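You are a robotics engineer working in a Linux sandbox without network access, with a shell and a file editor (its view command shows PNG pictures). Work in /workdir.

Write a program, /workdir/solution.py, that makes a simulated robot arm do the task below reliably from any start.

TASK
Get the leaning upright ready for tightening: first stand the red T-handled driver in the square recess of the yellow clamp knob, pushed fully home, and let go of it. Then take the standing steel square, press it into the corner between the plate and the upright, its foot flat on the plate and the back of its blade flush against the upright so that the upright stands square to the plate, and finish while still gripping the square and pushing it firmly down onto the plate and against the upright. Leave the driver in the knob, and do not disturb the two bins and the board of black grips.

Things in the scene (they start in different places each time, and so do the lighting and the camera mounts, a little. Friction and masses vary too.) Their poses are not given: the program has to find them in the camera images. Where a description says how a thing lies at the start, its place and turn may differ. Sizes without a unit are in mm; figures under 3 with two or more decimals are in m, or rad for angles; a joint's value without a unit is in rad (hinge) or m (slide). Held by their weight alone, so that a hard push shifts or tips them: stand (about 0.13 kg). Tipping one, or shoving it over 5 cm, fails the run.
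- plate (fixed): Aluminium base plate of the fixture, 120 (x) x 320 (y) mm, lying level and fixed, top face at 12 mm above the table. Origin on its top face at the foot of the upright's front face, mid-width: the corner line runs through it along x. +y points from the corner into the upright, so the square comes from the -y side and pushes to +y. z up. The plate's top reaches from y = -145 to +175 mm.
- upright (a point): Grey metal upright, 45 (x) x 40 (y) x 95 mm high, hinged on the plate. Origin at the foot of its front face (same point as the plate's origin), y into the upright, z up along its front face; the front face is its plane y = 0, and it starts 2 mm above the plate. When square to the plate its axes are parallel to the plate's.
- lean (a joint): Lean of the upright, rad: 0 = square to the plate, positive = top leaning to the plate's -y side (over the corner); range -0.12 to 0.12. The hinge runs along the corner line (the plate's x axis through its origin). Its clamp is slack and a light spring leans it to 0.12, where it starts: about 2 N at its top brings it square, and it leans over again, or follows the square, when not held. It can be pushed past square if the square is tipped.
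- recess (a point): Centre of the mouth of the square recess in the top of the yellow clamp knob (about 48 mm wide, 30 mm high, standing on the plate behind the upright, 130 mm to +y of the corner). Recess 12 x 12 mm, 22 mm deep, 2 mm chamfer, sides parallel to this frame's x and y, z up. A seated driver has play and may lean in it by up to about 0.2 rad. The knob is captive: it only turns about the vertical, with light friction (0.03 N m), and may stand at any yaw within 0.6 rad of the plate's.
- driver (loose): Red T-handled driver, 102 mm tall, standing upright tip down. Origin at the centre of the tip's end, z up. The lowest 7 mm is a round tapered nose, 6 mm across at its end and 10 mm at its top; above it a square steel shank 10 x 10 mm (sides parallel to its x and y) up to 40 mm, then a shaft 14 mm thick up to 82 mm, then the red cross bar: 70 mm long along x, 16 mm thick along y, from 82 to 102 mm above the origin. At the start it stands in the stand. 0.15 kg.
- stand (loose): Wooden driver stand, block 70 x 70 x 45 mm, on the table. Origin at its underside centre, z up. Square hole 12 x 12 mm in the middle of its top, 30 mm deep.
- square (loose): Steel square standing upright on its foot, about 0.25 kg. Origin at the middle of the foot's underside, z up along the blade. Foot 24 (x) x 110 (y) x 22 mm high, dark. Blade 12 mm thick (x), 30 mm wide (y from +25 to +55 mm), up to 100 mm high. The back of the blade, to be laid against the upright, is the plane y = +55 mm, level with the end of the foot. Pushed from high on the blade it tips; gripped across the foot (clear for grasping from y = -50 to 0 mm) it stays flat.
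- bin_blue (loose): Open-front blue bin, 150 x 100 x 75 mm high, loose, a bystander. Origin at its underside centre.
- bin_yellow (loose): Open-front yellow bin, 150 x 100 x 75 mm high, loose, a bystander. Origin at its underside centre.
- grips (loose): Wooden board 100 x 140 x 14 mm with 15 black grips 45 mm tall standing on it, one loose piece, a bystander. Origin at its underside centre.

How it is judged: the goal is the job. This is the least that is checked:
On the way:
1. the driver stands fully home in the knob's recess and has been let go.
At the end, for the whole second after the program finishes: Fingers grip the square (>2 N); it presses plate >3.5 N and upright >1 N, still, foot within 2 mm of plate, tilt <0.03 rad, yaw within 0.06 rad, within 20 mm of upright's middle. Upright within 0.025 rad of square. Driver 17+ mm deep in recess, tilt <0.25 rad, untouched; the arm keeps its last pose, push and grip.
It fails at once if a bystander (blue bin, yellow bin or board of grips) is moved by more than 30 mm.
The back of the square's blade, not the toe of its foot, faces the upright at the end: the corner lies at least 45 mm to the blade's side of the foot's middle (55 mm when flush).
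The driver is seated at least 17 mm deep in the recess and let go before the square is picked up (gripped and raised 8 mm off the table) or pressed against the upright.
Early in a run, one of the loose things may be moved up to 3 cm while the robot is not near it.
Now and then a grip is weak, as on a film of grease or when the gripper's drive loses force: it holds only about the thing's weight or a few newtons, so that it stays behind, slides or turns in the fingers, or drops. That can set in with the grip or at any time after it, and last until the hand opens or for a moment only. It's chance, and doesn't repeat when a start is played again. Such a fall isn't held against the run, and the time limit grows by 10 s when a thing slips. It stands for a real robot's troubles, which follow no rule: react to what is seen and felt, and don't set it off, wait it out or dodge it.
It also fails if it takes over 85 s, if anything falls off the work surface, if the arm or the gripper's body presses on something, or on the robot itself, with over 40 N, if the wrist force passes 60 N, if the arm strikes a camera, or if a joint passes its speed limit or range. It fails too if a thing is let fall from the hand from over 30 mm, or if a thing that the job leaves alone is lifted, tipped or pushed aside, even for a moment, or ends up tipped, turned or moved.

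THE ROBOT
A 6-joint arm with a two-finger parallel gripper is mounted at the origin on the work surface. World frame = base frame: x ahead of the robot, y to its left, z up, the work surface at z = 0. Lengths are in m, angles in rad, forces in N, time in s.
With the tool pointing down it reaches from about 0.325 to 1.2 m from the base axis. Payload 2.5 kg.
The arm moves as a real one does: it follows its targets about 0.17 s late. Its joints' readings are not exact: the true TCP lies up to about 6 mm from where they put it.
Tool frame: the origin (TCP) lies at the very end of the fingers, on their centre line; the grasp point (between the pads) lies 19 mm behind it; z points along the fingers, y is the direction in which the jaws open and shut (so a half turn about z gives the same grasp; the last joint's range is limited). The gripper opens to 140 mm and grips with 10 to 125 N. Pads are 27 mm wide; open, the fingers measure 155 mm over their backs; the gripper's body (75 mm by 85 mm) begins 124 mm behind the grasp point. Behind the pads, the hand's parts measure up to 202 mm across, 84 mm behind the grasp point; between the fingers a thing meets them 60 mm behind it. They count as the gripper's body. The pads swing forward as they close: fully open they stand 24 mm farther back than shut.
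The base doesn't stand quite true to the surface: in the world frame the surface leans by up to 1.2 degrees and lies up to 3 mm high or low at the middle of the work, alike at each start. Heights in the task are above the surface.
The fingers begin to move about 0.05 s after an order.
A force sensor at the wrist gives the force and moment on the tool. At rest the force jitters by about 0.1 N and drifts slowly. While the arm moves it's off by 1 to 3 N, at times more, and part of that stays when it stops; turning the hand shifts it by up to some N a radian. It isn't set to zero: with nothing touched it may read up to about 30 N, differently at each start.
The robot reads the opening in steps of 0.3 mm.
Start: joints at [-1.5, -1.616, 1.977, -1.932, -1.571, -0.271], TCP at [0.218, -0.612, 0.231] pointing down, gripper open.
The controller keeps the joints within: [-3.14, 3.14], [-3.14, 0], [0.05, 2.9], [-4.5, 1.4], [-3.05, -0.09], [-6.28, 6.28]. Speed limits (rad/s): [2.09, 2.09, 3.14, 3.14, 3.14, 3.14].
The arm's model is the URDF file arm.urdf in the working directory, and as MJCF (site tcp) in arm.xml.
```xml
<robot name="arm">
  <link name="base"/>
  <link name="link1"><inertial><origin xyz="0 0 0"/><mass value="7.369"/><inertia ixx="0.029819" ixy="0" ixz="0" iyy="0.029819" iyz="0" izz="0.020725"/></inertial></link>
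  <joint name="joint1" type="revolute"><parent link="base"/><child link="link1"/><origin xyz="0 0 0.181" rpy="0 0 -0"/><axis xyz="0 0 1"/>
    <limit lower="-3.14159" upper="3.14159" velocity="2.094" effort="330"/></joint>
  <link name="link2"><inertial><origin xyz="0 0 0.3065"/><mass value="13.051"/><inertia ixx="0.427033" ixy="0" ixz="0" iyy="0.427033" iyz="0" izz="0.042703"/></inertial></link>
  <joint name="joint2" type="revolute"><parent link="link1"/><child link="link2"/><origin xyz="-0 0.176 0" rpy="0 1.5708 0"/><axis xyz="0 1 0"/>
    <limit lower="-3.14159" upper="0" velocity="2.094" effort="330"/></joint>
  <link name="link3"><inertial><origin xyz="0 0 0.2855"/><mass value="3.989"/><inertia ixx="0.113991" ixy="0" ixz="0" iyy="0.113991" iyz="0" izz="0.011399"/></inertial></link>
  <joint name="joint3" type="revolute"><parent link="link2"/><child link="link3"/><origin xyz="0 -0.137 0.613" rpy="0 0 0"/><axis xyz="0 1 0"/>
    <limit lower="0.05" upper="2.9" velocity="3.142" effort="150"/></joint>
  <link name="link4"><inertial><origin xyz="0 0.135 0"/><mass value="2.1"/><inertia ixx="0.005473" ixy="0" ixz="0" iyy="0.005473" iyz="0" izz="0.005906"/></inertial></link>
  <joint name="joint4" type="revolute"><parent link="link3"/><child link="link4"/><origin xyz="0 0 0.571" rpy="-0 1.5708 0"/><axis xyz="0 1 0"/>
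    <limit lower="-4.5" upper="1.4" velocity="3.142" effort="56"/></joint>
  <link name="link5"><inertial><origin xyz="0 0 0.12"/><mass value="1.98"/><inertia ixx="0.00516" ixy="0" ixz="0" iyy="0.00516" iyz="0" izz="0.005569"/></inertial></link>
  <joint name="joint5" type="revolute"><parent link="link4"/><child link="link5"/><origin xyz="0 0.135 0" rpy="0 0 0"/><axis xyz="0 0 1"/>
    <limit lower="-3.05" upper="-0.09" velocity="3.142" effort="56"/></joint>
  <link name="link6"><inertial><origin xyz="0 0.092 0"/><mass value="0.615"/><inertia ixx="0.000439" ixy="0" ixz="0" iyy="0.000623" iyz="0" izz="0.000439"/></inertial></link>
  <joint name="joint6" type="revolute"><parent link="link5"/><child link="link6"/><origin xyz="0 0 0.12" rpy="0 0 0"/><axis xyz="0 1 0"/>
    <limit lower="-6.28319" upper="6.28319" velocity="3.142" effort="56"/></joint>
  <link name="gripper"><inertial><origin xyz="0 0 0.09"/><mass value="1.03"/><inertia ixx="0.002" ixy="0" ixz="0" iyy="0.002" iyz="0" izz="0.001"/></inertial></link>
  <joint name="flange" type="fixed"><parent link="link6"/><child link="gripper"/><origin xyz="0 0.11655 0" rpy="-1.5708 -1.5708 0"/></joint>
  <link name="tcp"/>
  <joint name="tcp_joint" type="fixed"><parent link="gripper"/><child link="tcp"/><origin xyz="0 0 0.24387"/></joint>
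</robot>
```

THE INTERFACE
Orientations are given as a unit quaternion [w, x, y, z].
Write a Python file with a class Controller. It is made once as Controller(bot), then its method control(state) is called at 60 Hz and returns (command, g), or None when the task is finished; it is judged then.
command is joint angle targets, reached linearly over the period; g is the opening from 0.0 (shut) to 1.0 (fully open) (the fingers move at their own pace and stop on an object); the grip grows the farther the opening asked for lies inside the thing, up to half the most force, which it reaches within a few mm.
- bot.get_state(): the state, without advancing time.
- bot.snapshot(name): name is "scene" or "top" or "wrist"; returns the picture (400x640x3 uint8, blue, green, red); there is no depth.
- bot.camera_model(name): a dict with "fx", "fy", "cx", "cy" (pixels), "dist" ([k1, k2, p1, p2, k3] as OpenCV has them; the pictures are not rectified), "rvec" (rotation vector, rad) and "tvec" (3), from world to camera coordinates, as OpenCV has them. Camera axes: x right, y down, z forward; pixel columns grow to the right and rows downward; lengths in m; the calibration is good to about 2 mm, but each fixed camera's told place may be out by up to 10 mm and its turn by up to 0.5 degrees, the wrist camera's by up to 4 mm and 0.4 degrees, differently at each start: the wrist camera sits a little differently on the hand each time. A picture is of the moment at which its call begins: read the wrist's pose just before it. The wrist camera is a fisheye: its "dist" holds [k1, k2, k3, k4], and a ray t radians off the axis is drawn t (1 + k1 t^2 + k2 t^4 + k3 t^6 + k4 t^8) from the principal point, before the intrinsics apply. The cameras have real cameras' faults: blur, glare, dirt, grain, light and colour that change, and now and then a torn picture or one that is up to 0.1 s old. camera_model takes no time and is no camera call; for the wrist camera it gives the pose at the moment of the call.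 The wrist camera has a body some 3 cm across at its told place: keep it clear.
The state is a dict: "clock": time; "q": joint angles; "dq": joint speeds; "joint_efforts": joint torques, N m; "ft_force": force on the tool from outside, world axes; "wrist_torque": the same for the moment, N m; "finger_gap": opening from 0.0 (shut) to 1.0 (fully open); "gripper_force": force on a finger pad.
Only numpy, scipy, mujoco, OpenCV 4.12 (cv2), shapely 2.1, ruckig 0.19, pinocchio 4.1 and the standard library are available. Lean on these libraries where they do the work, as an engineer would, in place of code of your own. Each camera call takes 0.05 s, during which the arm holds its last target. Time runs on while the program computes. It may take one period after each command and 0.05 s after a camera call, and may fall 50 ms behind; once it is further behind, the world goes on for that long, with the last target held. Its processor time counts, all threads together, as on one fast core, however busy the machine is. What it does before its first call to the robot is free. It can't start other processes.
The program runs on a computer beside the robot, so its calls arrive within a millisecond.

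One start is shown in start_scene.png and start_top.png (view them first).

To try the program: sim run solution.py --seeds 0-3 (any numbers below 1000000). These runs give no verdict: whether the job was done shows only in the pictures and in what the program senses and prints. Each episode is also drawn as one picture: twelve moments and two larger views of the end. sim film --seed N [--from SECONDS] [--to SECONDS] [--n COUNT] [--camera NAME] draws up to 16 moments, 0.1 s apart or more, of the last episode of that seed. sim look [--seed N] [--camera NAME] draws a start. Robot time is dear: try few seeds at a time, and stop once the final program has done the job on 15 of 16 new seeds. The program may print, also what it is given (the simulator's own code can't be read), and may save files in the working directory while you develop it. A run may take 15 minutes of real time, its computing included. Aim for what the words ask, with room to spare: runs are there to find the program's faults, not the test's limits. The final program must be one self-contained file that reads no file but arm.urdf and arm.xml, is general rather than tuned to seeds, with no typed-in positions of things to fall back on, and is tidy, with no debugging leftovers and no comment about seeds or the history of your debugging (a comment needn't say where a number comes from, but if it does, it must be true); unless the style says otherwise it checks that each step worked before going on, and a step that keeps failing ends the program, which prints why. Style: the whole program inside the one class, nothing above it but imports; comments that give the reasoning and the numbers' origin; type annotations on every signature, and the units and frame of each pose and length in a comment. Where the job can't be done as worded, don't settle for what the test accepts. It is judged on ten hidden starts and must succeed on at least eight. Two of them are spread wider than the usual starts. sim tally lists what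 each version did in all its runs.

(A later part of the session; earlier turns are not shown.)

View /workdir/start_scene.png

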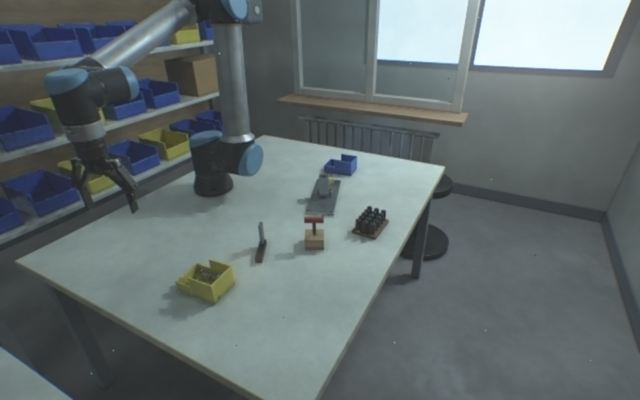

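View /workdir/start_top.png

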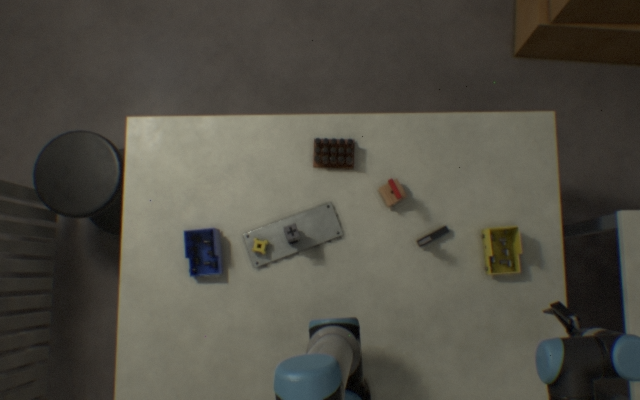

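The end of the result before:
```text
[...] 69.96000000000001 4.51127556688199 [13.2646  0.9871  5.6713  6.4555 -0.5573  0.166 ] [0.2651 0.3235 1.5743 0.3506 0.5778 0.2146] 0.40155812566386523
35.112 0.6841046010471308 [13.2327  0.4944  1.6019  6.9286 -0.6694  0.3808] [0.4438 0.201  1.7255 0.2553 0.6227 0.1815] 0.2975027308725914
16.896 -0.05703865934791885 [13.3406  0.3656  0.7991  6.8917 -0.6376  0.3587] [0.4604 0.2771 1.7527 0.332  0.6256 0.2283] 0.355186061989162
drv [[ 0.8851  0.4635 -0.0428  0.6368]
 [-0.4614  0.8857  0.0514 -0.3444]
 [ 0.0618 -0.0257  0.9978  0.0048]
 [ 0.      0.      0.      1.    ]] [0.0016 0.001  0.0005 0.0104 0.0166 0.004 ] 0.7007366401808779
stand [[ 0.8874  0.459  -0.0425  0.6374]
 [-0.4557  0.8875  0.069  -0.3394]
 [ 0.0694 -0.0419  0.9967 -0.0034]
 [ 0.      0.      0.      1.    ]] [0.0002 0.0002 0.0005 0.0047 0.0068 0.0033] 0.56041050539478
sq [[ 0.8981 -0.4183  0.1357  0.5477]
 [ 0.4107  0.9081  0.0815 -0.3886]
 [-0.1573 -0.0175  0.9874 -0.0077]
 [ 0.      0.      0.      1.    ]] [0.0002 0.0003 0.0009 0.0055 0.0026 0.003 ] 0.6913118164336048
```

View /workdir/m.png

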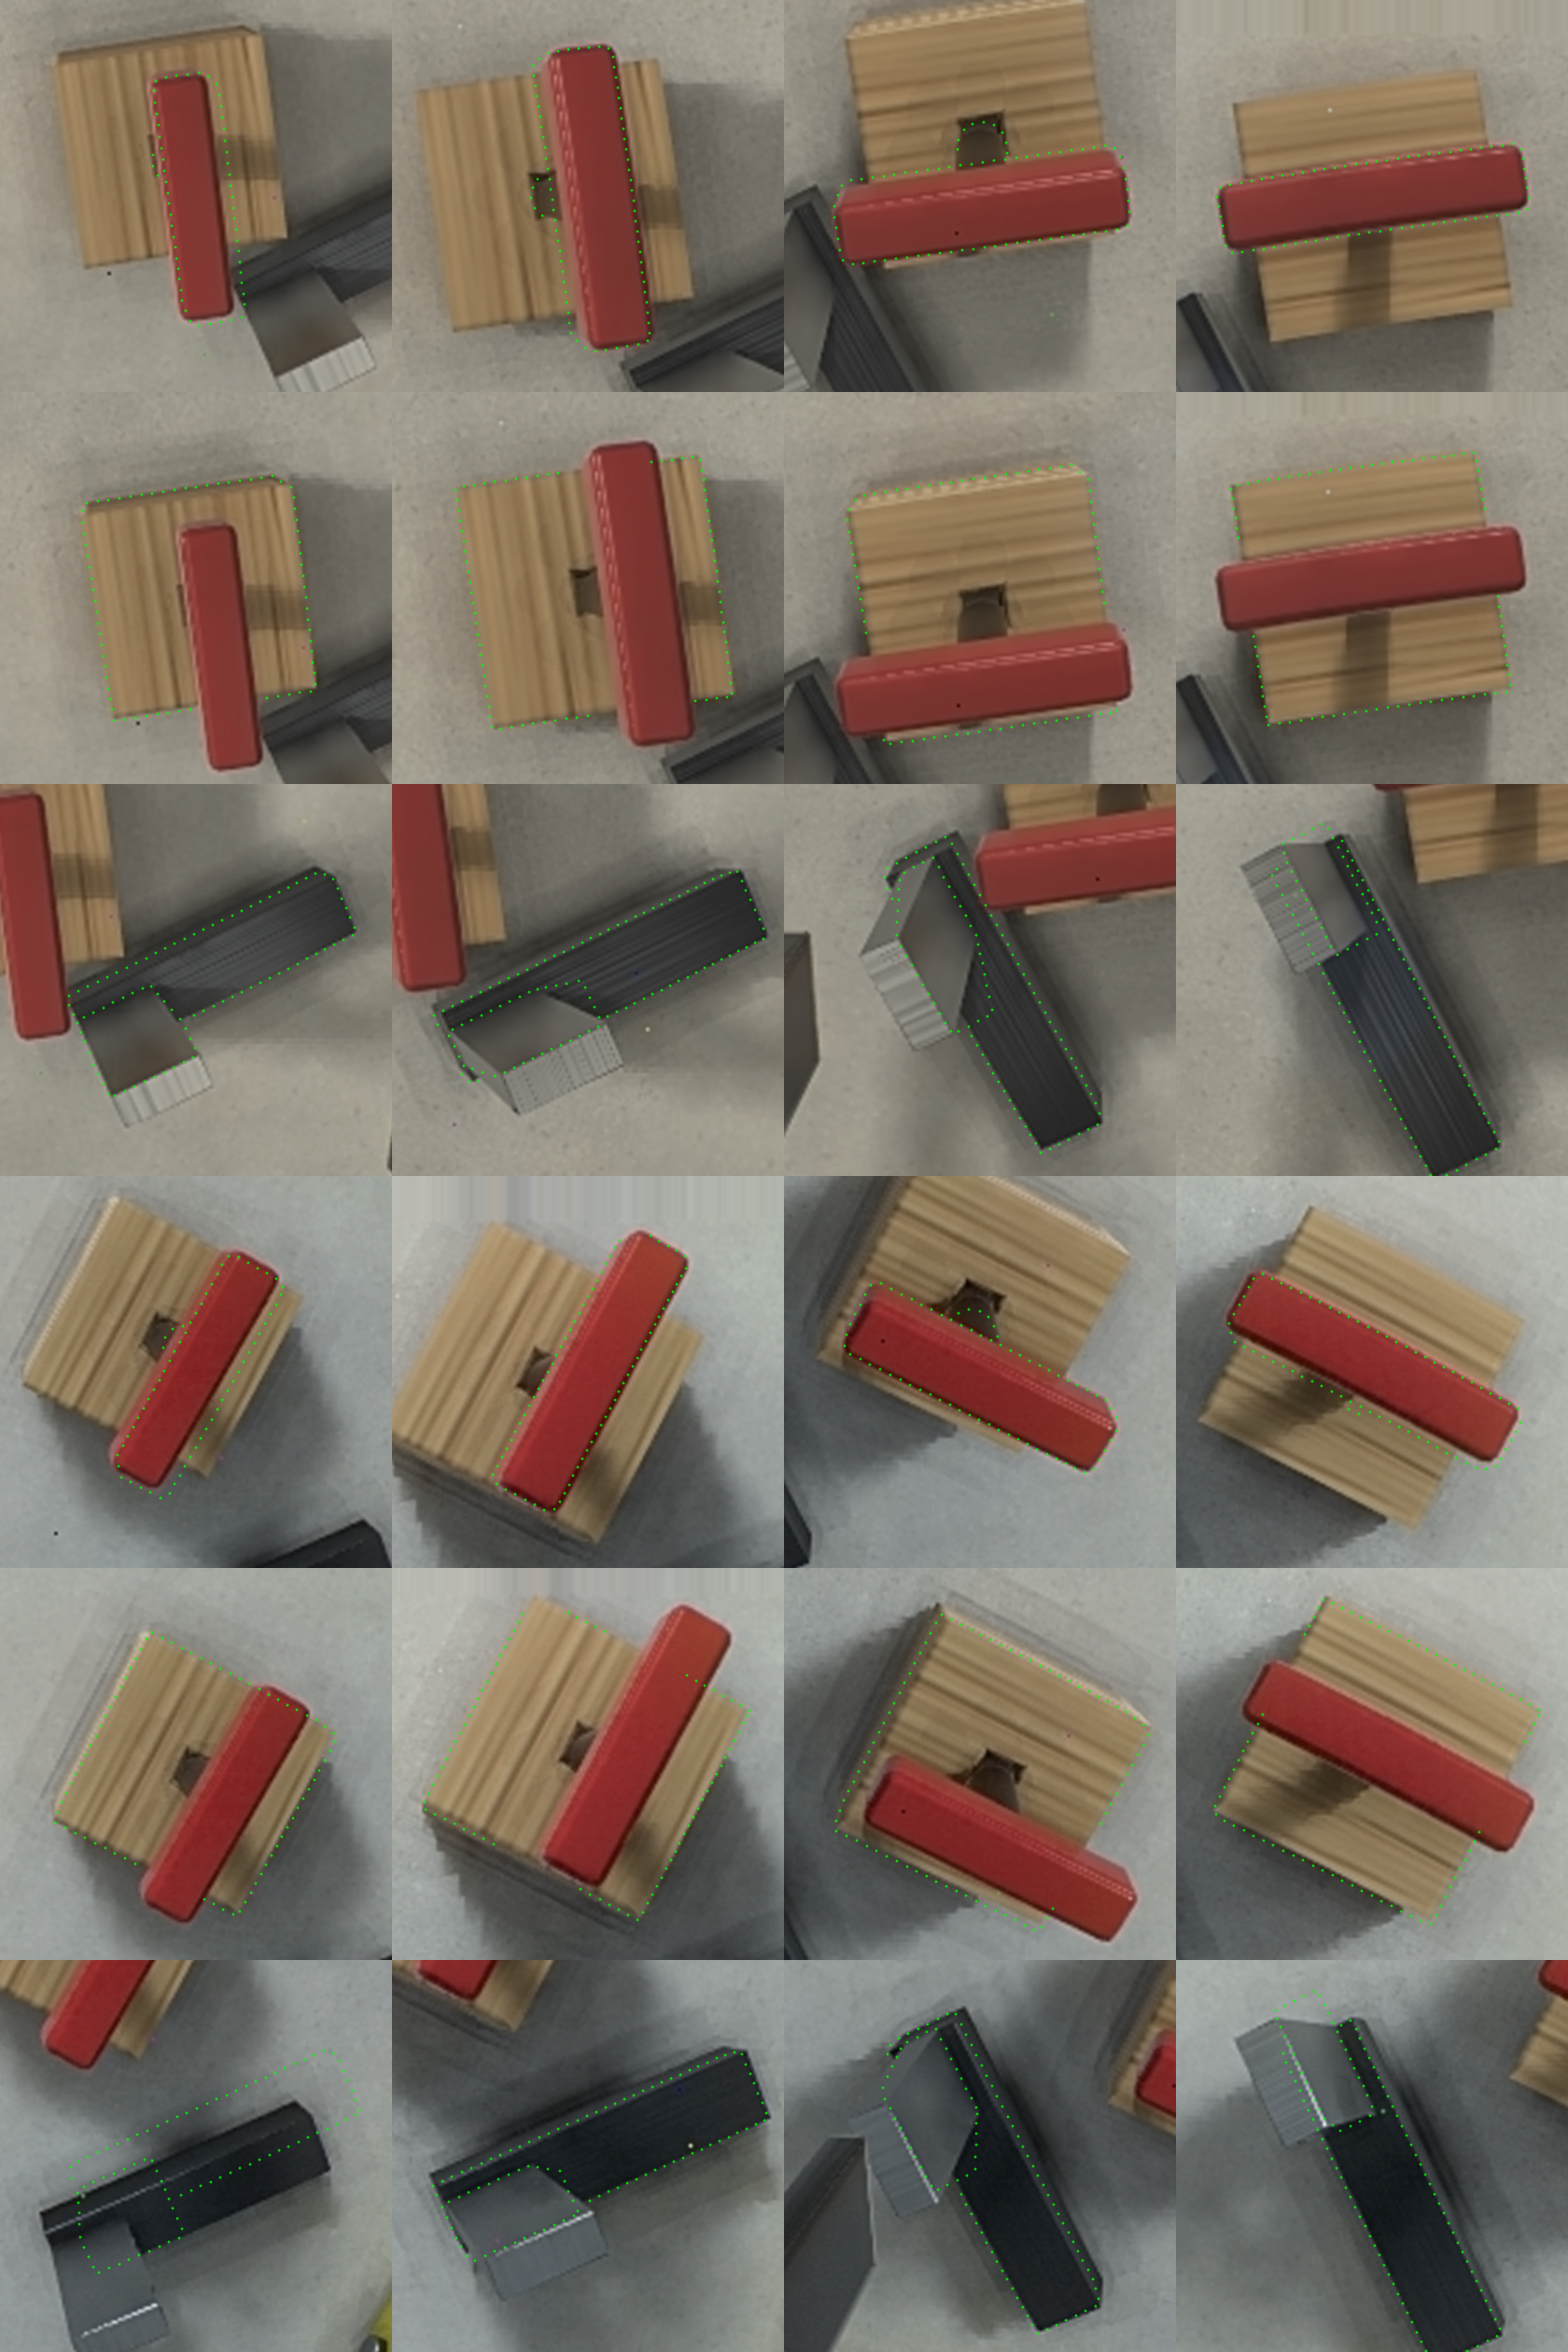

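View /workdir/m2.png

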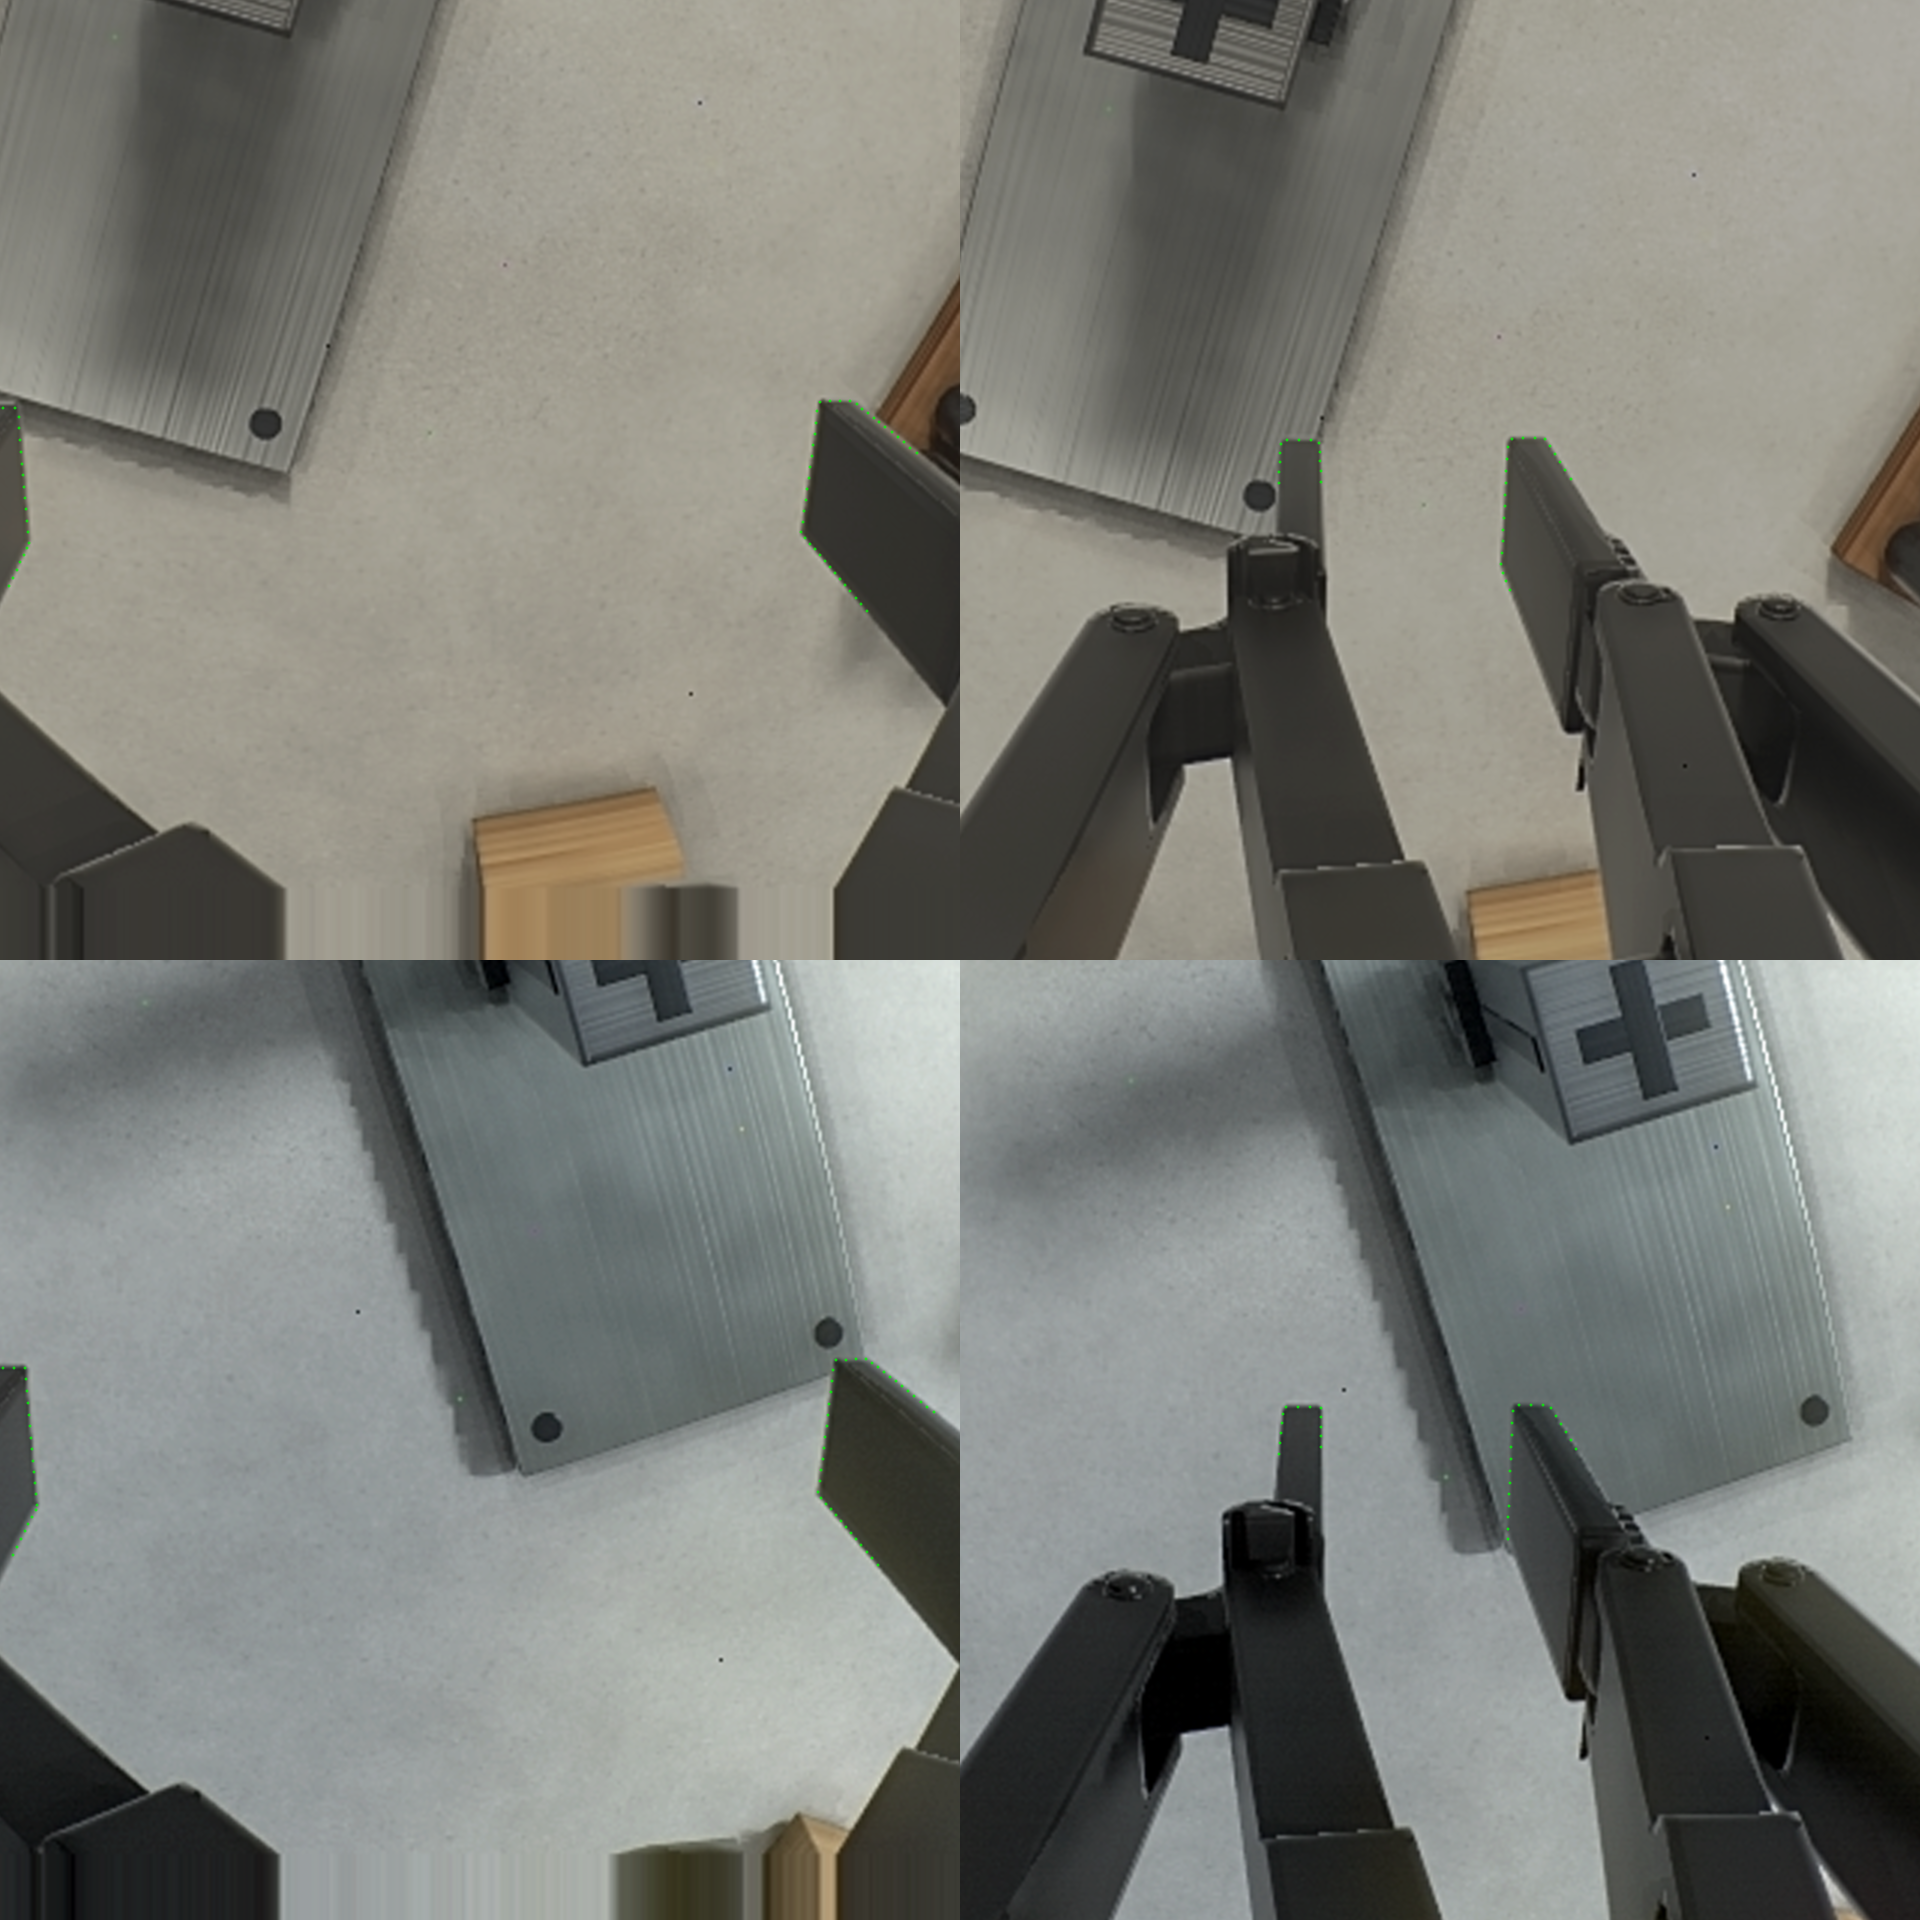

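```bash
cd /workdir; cat > solution.py <<'E'
import itertools
from collections.abc import Generator, Sequence
from dataclasses import dataclass
from typing import Any, NamedTuple

import cv2
import mujoco
import numpy as np
import ruckig
import shapely
from scipy.ndimage import map_coordinates
from scipy.optimize import least_squares


class Controller:
    """Seats the T-handled driver in the knob, then holds the square in the corner."""

    DT = 1 / 60
    OPENING = 0.140
    JOINT_SPEED = np.array([2.09, 2.09, 3.14, 3.14, 3.14, 3.14])
    Steps = Generator[None, None, Any]

    class Failure(Exception):
        """A step has failed for good."""

    class Part(NamedTuple):
        corners: np.ndarray
        cue: str
        layer: int

    @dataclass
    class View:
        cues: dict[str, np.ndarray]
        matrix: np.ndarray
        dist: np.ndarray
        told: np.ndarray
        tool: np.ndarray | None
        gap: float

    def __init__(self, bot: Any) -> None:
        cv2.setNumThreads(1)
        self.bot = bot
        self.model = mujoco.MjModel.from_xml_path("arm.xml")
        self.data = mujoco.MjData(self.model)
        self._build_models()
        self.state = bot.get_state()
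        self.q = np.array(self.state["q"])
        self.target = self._fk(self.q)
        self.gap = self.OPENING
        self.mount_fix = np.eye(4)
        self.plate = self._pose((0, 0, 0.012))
        self.knob_yaw = 0.0
        self.forces: list[np.ndarray] = []
        self.job = self._job()

    def control(self, state: dict[str, Any]) -> tuple[np.ndarray, float] | None:
        self.state = state
        self.forces = self.forces[-11:] + [np.r_[state["ft_force"], state["wrist_torque"]]]
        try:
            next(self.job)
        except StopIteration:
            return None
        except self.Failure as why:
            print(f"Stopped: {why}")
            return None
        return self.q, self.gap / self.OPENING

    # ---- geometry

    @staticmethod
    def _pose(shift: Sequence[float] = (0, 0, 0), turn: Sequence[float] = (0, 0, 0)) -> np.ndarray:
        pose = np.eye(4)
        pose[:3, :3] = cv2.Rodrigues(np.array(turn, float))[0]
        pose[:3, 3] = shift
        return pose

    @staticmethod
    def _apply(pose: np.ndarray, points: Any) -> np.ndarray:
        return np.asarray(points) @ pose[:3, :3].T + pose[:3, 3]

    @staticmethod
    def _turn_of(pose: np.ndarray) -> np.ndarray:
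        return cv2.Rodrigues(pose[:3, :3])[0].ravel()

    @staticmethod
    def _yaw_of(pose: np.ndarray) -> float:
        return float(np.arctan2(pose[1, 0], pose[0, 0]))

    @staticmethod
    def _box(low: Sequence[float], high: Sequence[float]) -> np.ndarray:
        return np.array(list(itertools.product(*zip(low, high))), float) / 1000

    @staticmethod
    def _post(x: float, y: float, radius: float, *heights: float) -> np.ndarray:
        angles = np.arange(16) * np.pi / 8
        return np.array([(x + radius * np.cos(a), y + radius * np.sin(a), z) for z in heights for a in angles]) / 1000

    def _level(self, point: Sequence[float], yaw: float, height: float) -> np.ndarray:
        up = self.plate[:3, 2]
        pose = self._pose(turn=np.cross((0, 0, 1), up)) @ self._pose(turn=(0, 0, yaw))
        pose[:3, 3] = point
        return self._raised(pose, height - self._height(pose))

    def _height(self, pose: np.ndarray) -> float:
        return float((pose[:3, 3] - self.plate[:3, 3]) @ self.plate[:3, 2] + 0.012)

    def _raised(self, pose: np.ndarray, rise: float) -> np.ndarray:
        return self._pose(rise * self.plate[:3, 2]) @ pose

    def _build_models(self) -> None:
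        box, post, part = self._box, self._post, self.Part
        bar = np.vstack([box(np.array([-35, -8, 82]) + 1.2 * cut, np.array([35, 8, 102]) - 1.2 * cut)
                         for cut in 1 - np.eye(3)])
        self.driver_parts = [part(bar, "red", 3), part(post(0, 0, 7, 40, 82), "edge", 2),
                             part(box((-5, -5, 7), (5, 5, 40)), "edge", 1)]
        self.stand_parts = [part(box((-35, -35, 0), (35, 35, 45)), "wood", 0)]
        self.square_parts = [part(box((-12, -55, 0), (12, 55, 22)), "dark", 0),
                             part(box((-6, 25, 22), (6, 55, 100)), "edge", 1),
                             part(box((-6, 25, 100), (6, 55, 100)), "edge", 2)]
        self.knob_parts = [part(box((-19, -19, -28), (19, 19, 0)), "yellow", 1)] + [
            part(post(x, y, 6.2, -28, -3), "yellow", 1) for x in (-17.6, 17.6) for y in (-17.6, 17.6)]
        self.screw_parts = [part(post(x, y, 4.9, 0.5), "dark", 0) for x in (-48.3, 48.3) for y in (-132, 160.5)]
        self.cross_parts = [part(box((-15, 16, 96.5), (15, 24, 96.5)), "dark", 2),
                            part(box((-4, 5, 96.5), (4, 35, 96.5)), "dark", 2)]

    def _placed(self, pose: np.ndarray, parts: Sequence[Part]) -> list[Part]:
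        return [part._replace(corners=self._apply(pose, part.corners)) for part in parts]

    def _knob_on_plate(self) -> np.ndarray:
        return self._pose((0, 0.130, 0.030), (0, 0, self.knob_yaw))

    @staticmethod
    def _setback(gap: float) -> float:
        return 0.1 * (0.9988 - np.sqrt(1 - ((gap / 2 - 0.0049) / 0.1) ** 2))

    def _hand_parts(self, gap: float) -> list[Part]:
        inner, tip = 500 * gap + 0.4, -1000 * self._setback(gap)
        pads, links = [], []
        for s in (-1, 1):
            pads.append(self.Part(self._box((-13.2, s * inner, tip - 65), (13.2, s * (inner + 7), tip)), "dark", 0))
            links.append(self.Part(np.vstack([
                self._box((-14, s * (inner + 2), tip - 75), (18, s * (inner + 35), tip - 45)),
                self._box((-20, s * 5, -143), (22, s * 60, -130))]), "", 1))
        return pads + links

    # ---- vision

    def _look(self, name: str = "wrist") -> View:
        camera, state = self.bot.camera_model(name), self.bot.get_state()
        a, b, c = (self.bot.snapshot(name) for _ in range(3))
        image = np.maximum(np.minimum(a, b), np.minimum(np.maximum(a, b), c))
        return self._view(name, image, camera, state)

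    def _view(self, name: str, image: np.ndarray, camera: dict[str, Any], state: dict[str, Any]) -> View:
        sample = image[::4, ::4].reshape(-1, 3).astype(np.float32)
        ranked = sample[np.argsort(sample.min(axis=1))]
        white = np.median(ranked[int(0.7 * len(ranked)):], axis=0)
        blue, green, red = cv2.split(cv2.GaussianBlur(image / white, (0, 0), 0.7))
        total = blue + green + red + 0.15
        dark = -2 * np.sqrt(total / 3)
        cues = {"red": 2.5 * np.minimum(red - green, red - 2 * green + blue) / total,
                "yellow": 4 * (np.minimum(green, red) - blue) / total,
                "wood": 4 * (red - blue) / total, "dark": dark, "edge": dark}
        matrix = np.array([[camera["fx"], 0, camera["cx"]], [0, camera["fy"], camera["cy"]], [0, 0, 1]])
        told = np.linalg.inv(self._pose(camera["tvec"], camera["rvec"]))
        tool = self._fk(state["q"]) if name == "wrist" else None
        return self.View(cues, matrix, np.array(camera["dist"]), told, tool, state["finger_gap"] * self.OPENING)

    def _camera(self, view: View) -> np.ndarray:
        return view.told if view.tool is None else view.told @ self.mount_fix

    @staticmethod
    def _pixels(view: View, points: np.ndarray) -> np.ndarray:
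        if view.tool is None:
            return cv2.projectPoints(points, np.zeros(3), np.zeros(3), view.matrix, view.dist)[0][:, 0]
        return cv2.fisheye.distortPoints((points[:, :2] / points[:, 2:])[None], view.matrix, view.dist)[0]

    def _project(self, view: View, points: np.ndarray) -> np.ndarray:
        return self._pixels(view, self._apply(np.linalg.inv(self._camera(view)), points))

    def _flatten(self, view: View, cue: str, frame: np.ndarray, span: float, cell: float) -> np.ndarray:
        size = 2 * round(span / cell) + 1
        ticks = ((np.arange(32) + 0.5) * size / 32 - size / 2) * cell
        x, y = np.meshgrid(ticks, ticks)
        pixels = self._project(view, self._apply(frame, np.c_[x.ravel(), y.ravel(), 0 * x.ravel()]))
        grid = cv2.resize(pixels.reshape(32, 32, 2).astype(np.float32), (size, size))
        return cv2.remap(view.cues[cue], grid, None, cv2.INTER_LINEAR, borderMode=cv2.BORDER_REPLICATE)

    def _search(self, view: View, cue: str, size: tuple[float, float], height: float,
                centre: np.ndarray, span: float, count: int = 1) -> list[tuple[float, np.ndarray]]:
        cell = 0.004 if view.tool is None else 0.002
        frame = self._level(centre, 0, height)
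        flat = self._flatten(view, cue, frame, span, cell)
        middle = (len(flat) // 2, len(flat) // 2)
        wide, long = (round(side / cell) for side in size)
        band = round(0.010 / cell)
        best, best_yaw = np.full(flat.shape, -np.inf, np.float32), np.zeros(flat.shape)
        for degrees in range(0, 180, 6):
            turn = cv2.getRotationMatrix2D(middle, degrees, 1)
            turned = cv2.warpAffine(flat, turn, flat.shape, borderMode=cv2.BORDER_REPLICATE)
            sides, ends = cv2.blur(turned, (band, long)), cv2.blur(turned, (wide, band))
            across, along = (wide + band) // 2 + 1, (long + band) // 2 + 1
            beside = [np.roll(sides, across, 1), np.roll(sides, -across, 1),
                      np.roll(ends, along, 0), np.roll(ends, -along, 0)]
            score = cv2.blur(turned, (wide, long)) - 0.5 * np.max(beside, axis=0) - 0.5 * np.mean(beside, axis=0)
            score = cv2.warpAffine(score, turn, flat.shape, flags=cv2.INTER_LINEAR | cv2.WARP_INVERSE_MAP)
            best_yaw[score > best] = np.radians(degrees)
            best = np.maximum(best, score)
        found = []
        for _ in range(count):
            _, score, _, (u, v) = cv2.minMaxLoc(best)
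            shift = ((u - middle[0]) * cell, (v - middle[1]) * cell, 0)
            found.append((score, frame @ self._pose(shift, (0, 0, best_yaw[v, u]))))
            cv2.circle(best, (u, v), round(0.05 / cell), -9, -1)
        return found

    def _outline(self, view: View, parts: Sequence[Part], pose: np.ndarray,
                 hiding: Sequence[Part]) -> tuple[np.ndarray, np.ndarray, np.ndarray, np.ndarray]:
        to_camera = np.linalg.inv(self._camera(view))
        seen = self._placed(to_camera @ pose, parts)
        seen += [part._replace(layer=9) for part in self._placed(to_camera, hiding)]
        rings = []
        for part in seen:
            rays = part.corners[:, :2] / part.corners[:, 2:]
            order = cv2.convexHull(rays.astype(np.float32), returnPoints=False).ravel()
            order = np.r_[order, order[0]]
            rings.append((part.corners[order], rays[order] * view.matrix[0, 0]))
        shapes = [shapely.Polygon(flat).buffer(2, join_style="mitre") for _, flat in rings]
        points, tangents, cues = [], [], []
        for i, part in enumerate(parts):
            if not part.cue:
                continue
            ring, flat = rings[i]
            lengths = np.r_[0, np.cumsum(np.linalg.norm(np.diff(flat, axis=0), axis=1))]
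            along = np.arange(1.5, lengths[-1], 3)
            side = np.searchsorted(lengths, along) - 1
            tangent = np.diff(ring, axis=0)[side]
            point = ring[side] + tangent * ((along - lengths[side]) / np.diff(lengths)[side])[:, None]
            rays = point[:, :2] / point[:, 2:] * view.matrix[0, 0]
            free = np.ones(len(point), bool)
            for j, other in enumerate(seen):
                if j != i and other.layer >= part.layer:
                    free &= ~shapely.contains_xy(shapes[j], rays)
            points.append(point[free])
            tangents.append(tangent[free])
            cues += [part.cue] * int(free.sum())
        point, tangent = np.vstack(points), np.vstack(tangents)
        if not len(point):
            return point, point[:, :2], point[:, :2], np.array(cues)
        pixel = self._pixels(view, point)
        normal = (self._pixels(view, point + 0.01 * tangent) - pixel)[:, ::-1] * (1, -1)
        normal /= np.linalg.norm(normal, axis=1, keepdims=True)
        inside = ((pixel > 4) & (pixel < np.array(view.cues["dark"].shape[::-1]) - 5)).all(axis=1)
        own = self._apply(np.linalg.inv(to_camera @ pose), point)
        return own[inside], pixel[inside], normal[inside], np.array(cues)[inside]

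    @staticmethod
    def _edges(view: View, pixel: np.ndarray, normal: np.ndarray, cues: np.ndarray,
               reach: float) -> tuple[np.ndarray, np.ndarray]:
        steps = np.arange(-reach - 1, reach + 1.01, 0.5)
        slope = np.zeros((len(pixel), len(steps) - 2))
        for cue in set(cues):
            mine = cues == cue
            probes = pixel[mine, None] + steps[:, None] * normal[mine, None]
            profile = map_coordinates(view.cues[cue], [probes[..., 1], probes[..., 0]], order=1, mode="nearest")
            fall = profile[:, :-2] - profile[:, 2:]
            slope[mine] = np.abs(fall) if cue == "edge" else fall
        steps = steps[1:-1]
        peak = np.clip((slope * np.exp(-0.5 * (steps / reach) ** 2)).argmax(axis=1), 1, len(steps) - 2)
        before, top, after = (slope[np.arange(len(pixel)), peak + k] for k in (-1, 0, 1))
        between = np.clip(0.5 * (before - after) / np.minimum(before - 2 * top + after, -1e-6), -1, 1)
        return steps[peak] + 0.5 * between, np.clip(top / 0.06, 0, 1)

    def _fit(self, view: View, parts: Sequence[Part], guess: np.ndarray, slack: Sequence[float],
             reaches: Sequence[float] = (8, 5, 3, 2), pivot: np.ndarray | None = None,
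             hiding: Sequence[Part] | None = None) -> tuple[np.ndarray, float]:
        hiding = self._hand_in(view) if hiding is None else hiding
        pivot = np.eye(4) if pivot is None else pivot
        to_camera, from_pivot = np.linalg.inv(self._camera(view)), np.linalg.inv(pivot)
        spread = np.diag(slack)[:, np.flatnonzero(slack)]

        def moved(x: np.ndarray) -> np.ndarray:
            change = spread @ x
            return guess @ pivot @ self._pose(change[:3], change[3:]) @ from_pivot

        def misfit(x: np.ndarray) -> np.ndarray:
            miss = ((self._pixels(view, self._apply(to_camera @ moved(x), points)) - edge) * normal).sum(axis=1)
            soft = reach / 3
            return np.r_[x, 0.6 * weight * soft * np.sign(miss) * np.sqrt(np.log1p((miss / soft) ** 2))]

        x = np.zeros(spread.shape[1])
        for reach in reaches:
            points, pixel, normal, cues = self._outline(view, parts, moved(x), hiding)
            if len(points) < 12:
                return guess, 0.0
            offset, weight = self._edges(view, pixel, normal, cues, reach)
            edge = pixel + offset[:, None] * normal
            x = least_squares(misfit, x, max_nfev=6).x
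        points, pixel, normal, cues = self._outline(view, parts, moved(x), hiding)
        if len(points) < 12:
            return guess, 0.0
        offset, weight = self._edges(view, pixel, normal, cues, 3)
        return moved(x), float(np.mean(weight * (np.abs(offset) < 1.3)))

    def _hand_in(self, view: View) -> list[Part]:
        return self._placed(view.tool, self._hand_parts(view.gap))

    def _calibrate(self, view: View) -> bool:
        mount = np.linalg.inv(view.tool) @ self._camera(view)
        seen, support = self._fit(view, self._hand_parts(view.gap), view.tool, [0.003] * 3 + [0.001, 0.001, 0.004],
                                  (14, 10, 6, 3, 2), mount, hiding=[])
        if support < 0.6:
            return False
        self.mount_fix = np.linalg.inv(view.told) @ view.tool @ np.linalg.inv(seen) @ self._camera(view)
        return True

    def _plate_about(self, view: View, knob: np.ndarray) -> tuple[float, np.ndarray]:
        scale = view.matrix[0, 0] / np.linalg.norm(self._camera(view)[:3, 3] - knob[:3, 3])
        disc = cv2.getStructuringElement(cv2.MORPH_ELLIPSE, (2 * round(0.008 * scale) + 3,) * 2)
        spots = cv2.morphologyEx(view.cues["dark"], cv2.MORPH_TOPHAT, disc)
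        spots = cv2.GaussianBlur(np.minimum(spots, 0.25), (0, 0), 0.003 * scale)
        marks = [part.corners.mean(axis=0) for part in self.screw_parts + self._leaning(0.12)[:1]]
        poses = [self._level(knob[:3, 3], yaw, 0.012) @ self._pose((0, -0.130, 0))
                 for yaw in np.radians(np.arange(0, 360, 0.5))]
        pixels = self._project(view, np.vstack([self._apply(pose, marks) for pose in poses]))
        hits = map_coordinates(spots, pixels.T[::-1], order=1).reshape(len(poses), -1)
        scores = np.sqrt(hits + 1e-3).mean(axis=1)
        return float(scores.max()), poses[scores.argmax()]

    def _leaning(self, lean: float) -> list[Part]:
        return self._placed(self._pose(turn=(lean, 0, 0)), self.cross_parts)
E
mkdir -p dev/tops; for s in $(seq 100 139); do p=$(sim look --seed $s --camera top | awk '{print $2}'); mv $p dev/tops/$s.png; done; python3 -c "
import cv2,numpy as np
im=[cv2.imread(f'dev/tops/{i}.png')[100:340,110:590] for i in range(100,140)]
cv2.imwrite('m.png',np.vstack([np.hstack(im[i:i+4]) for i in range(0,40,4)]))"
```

View /workdir/m.png

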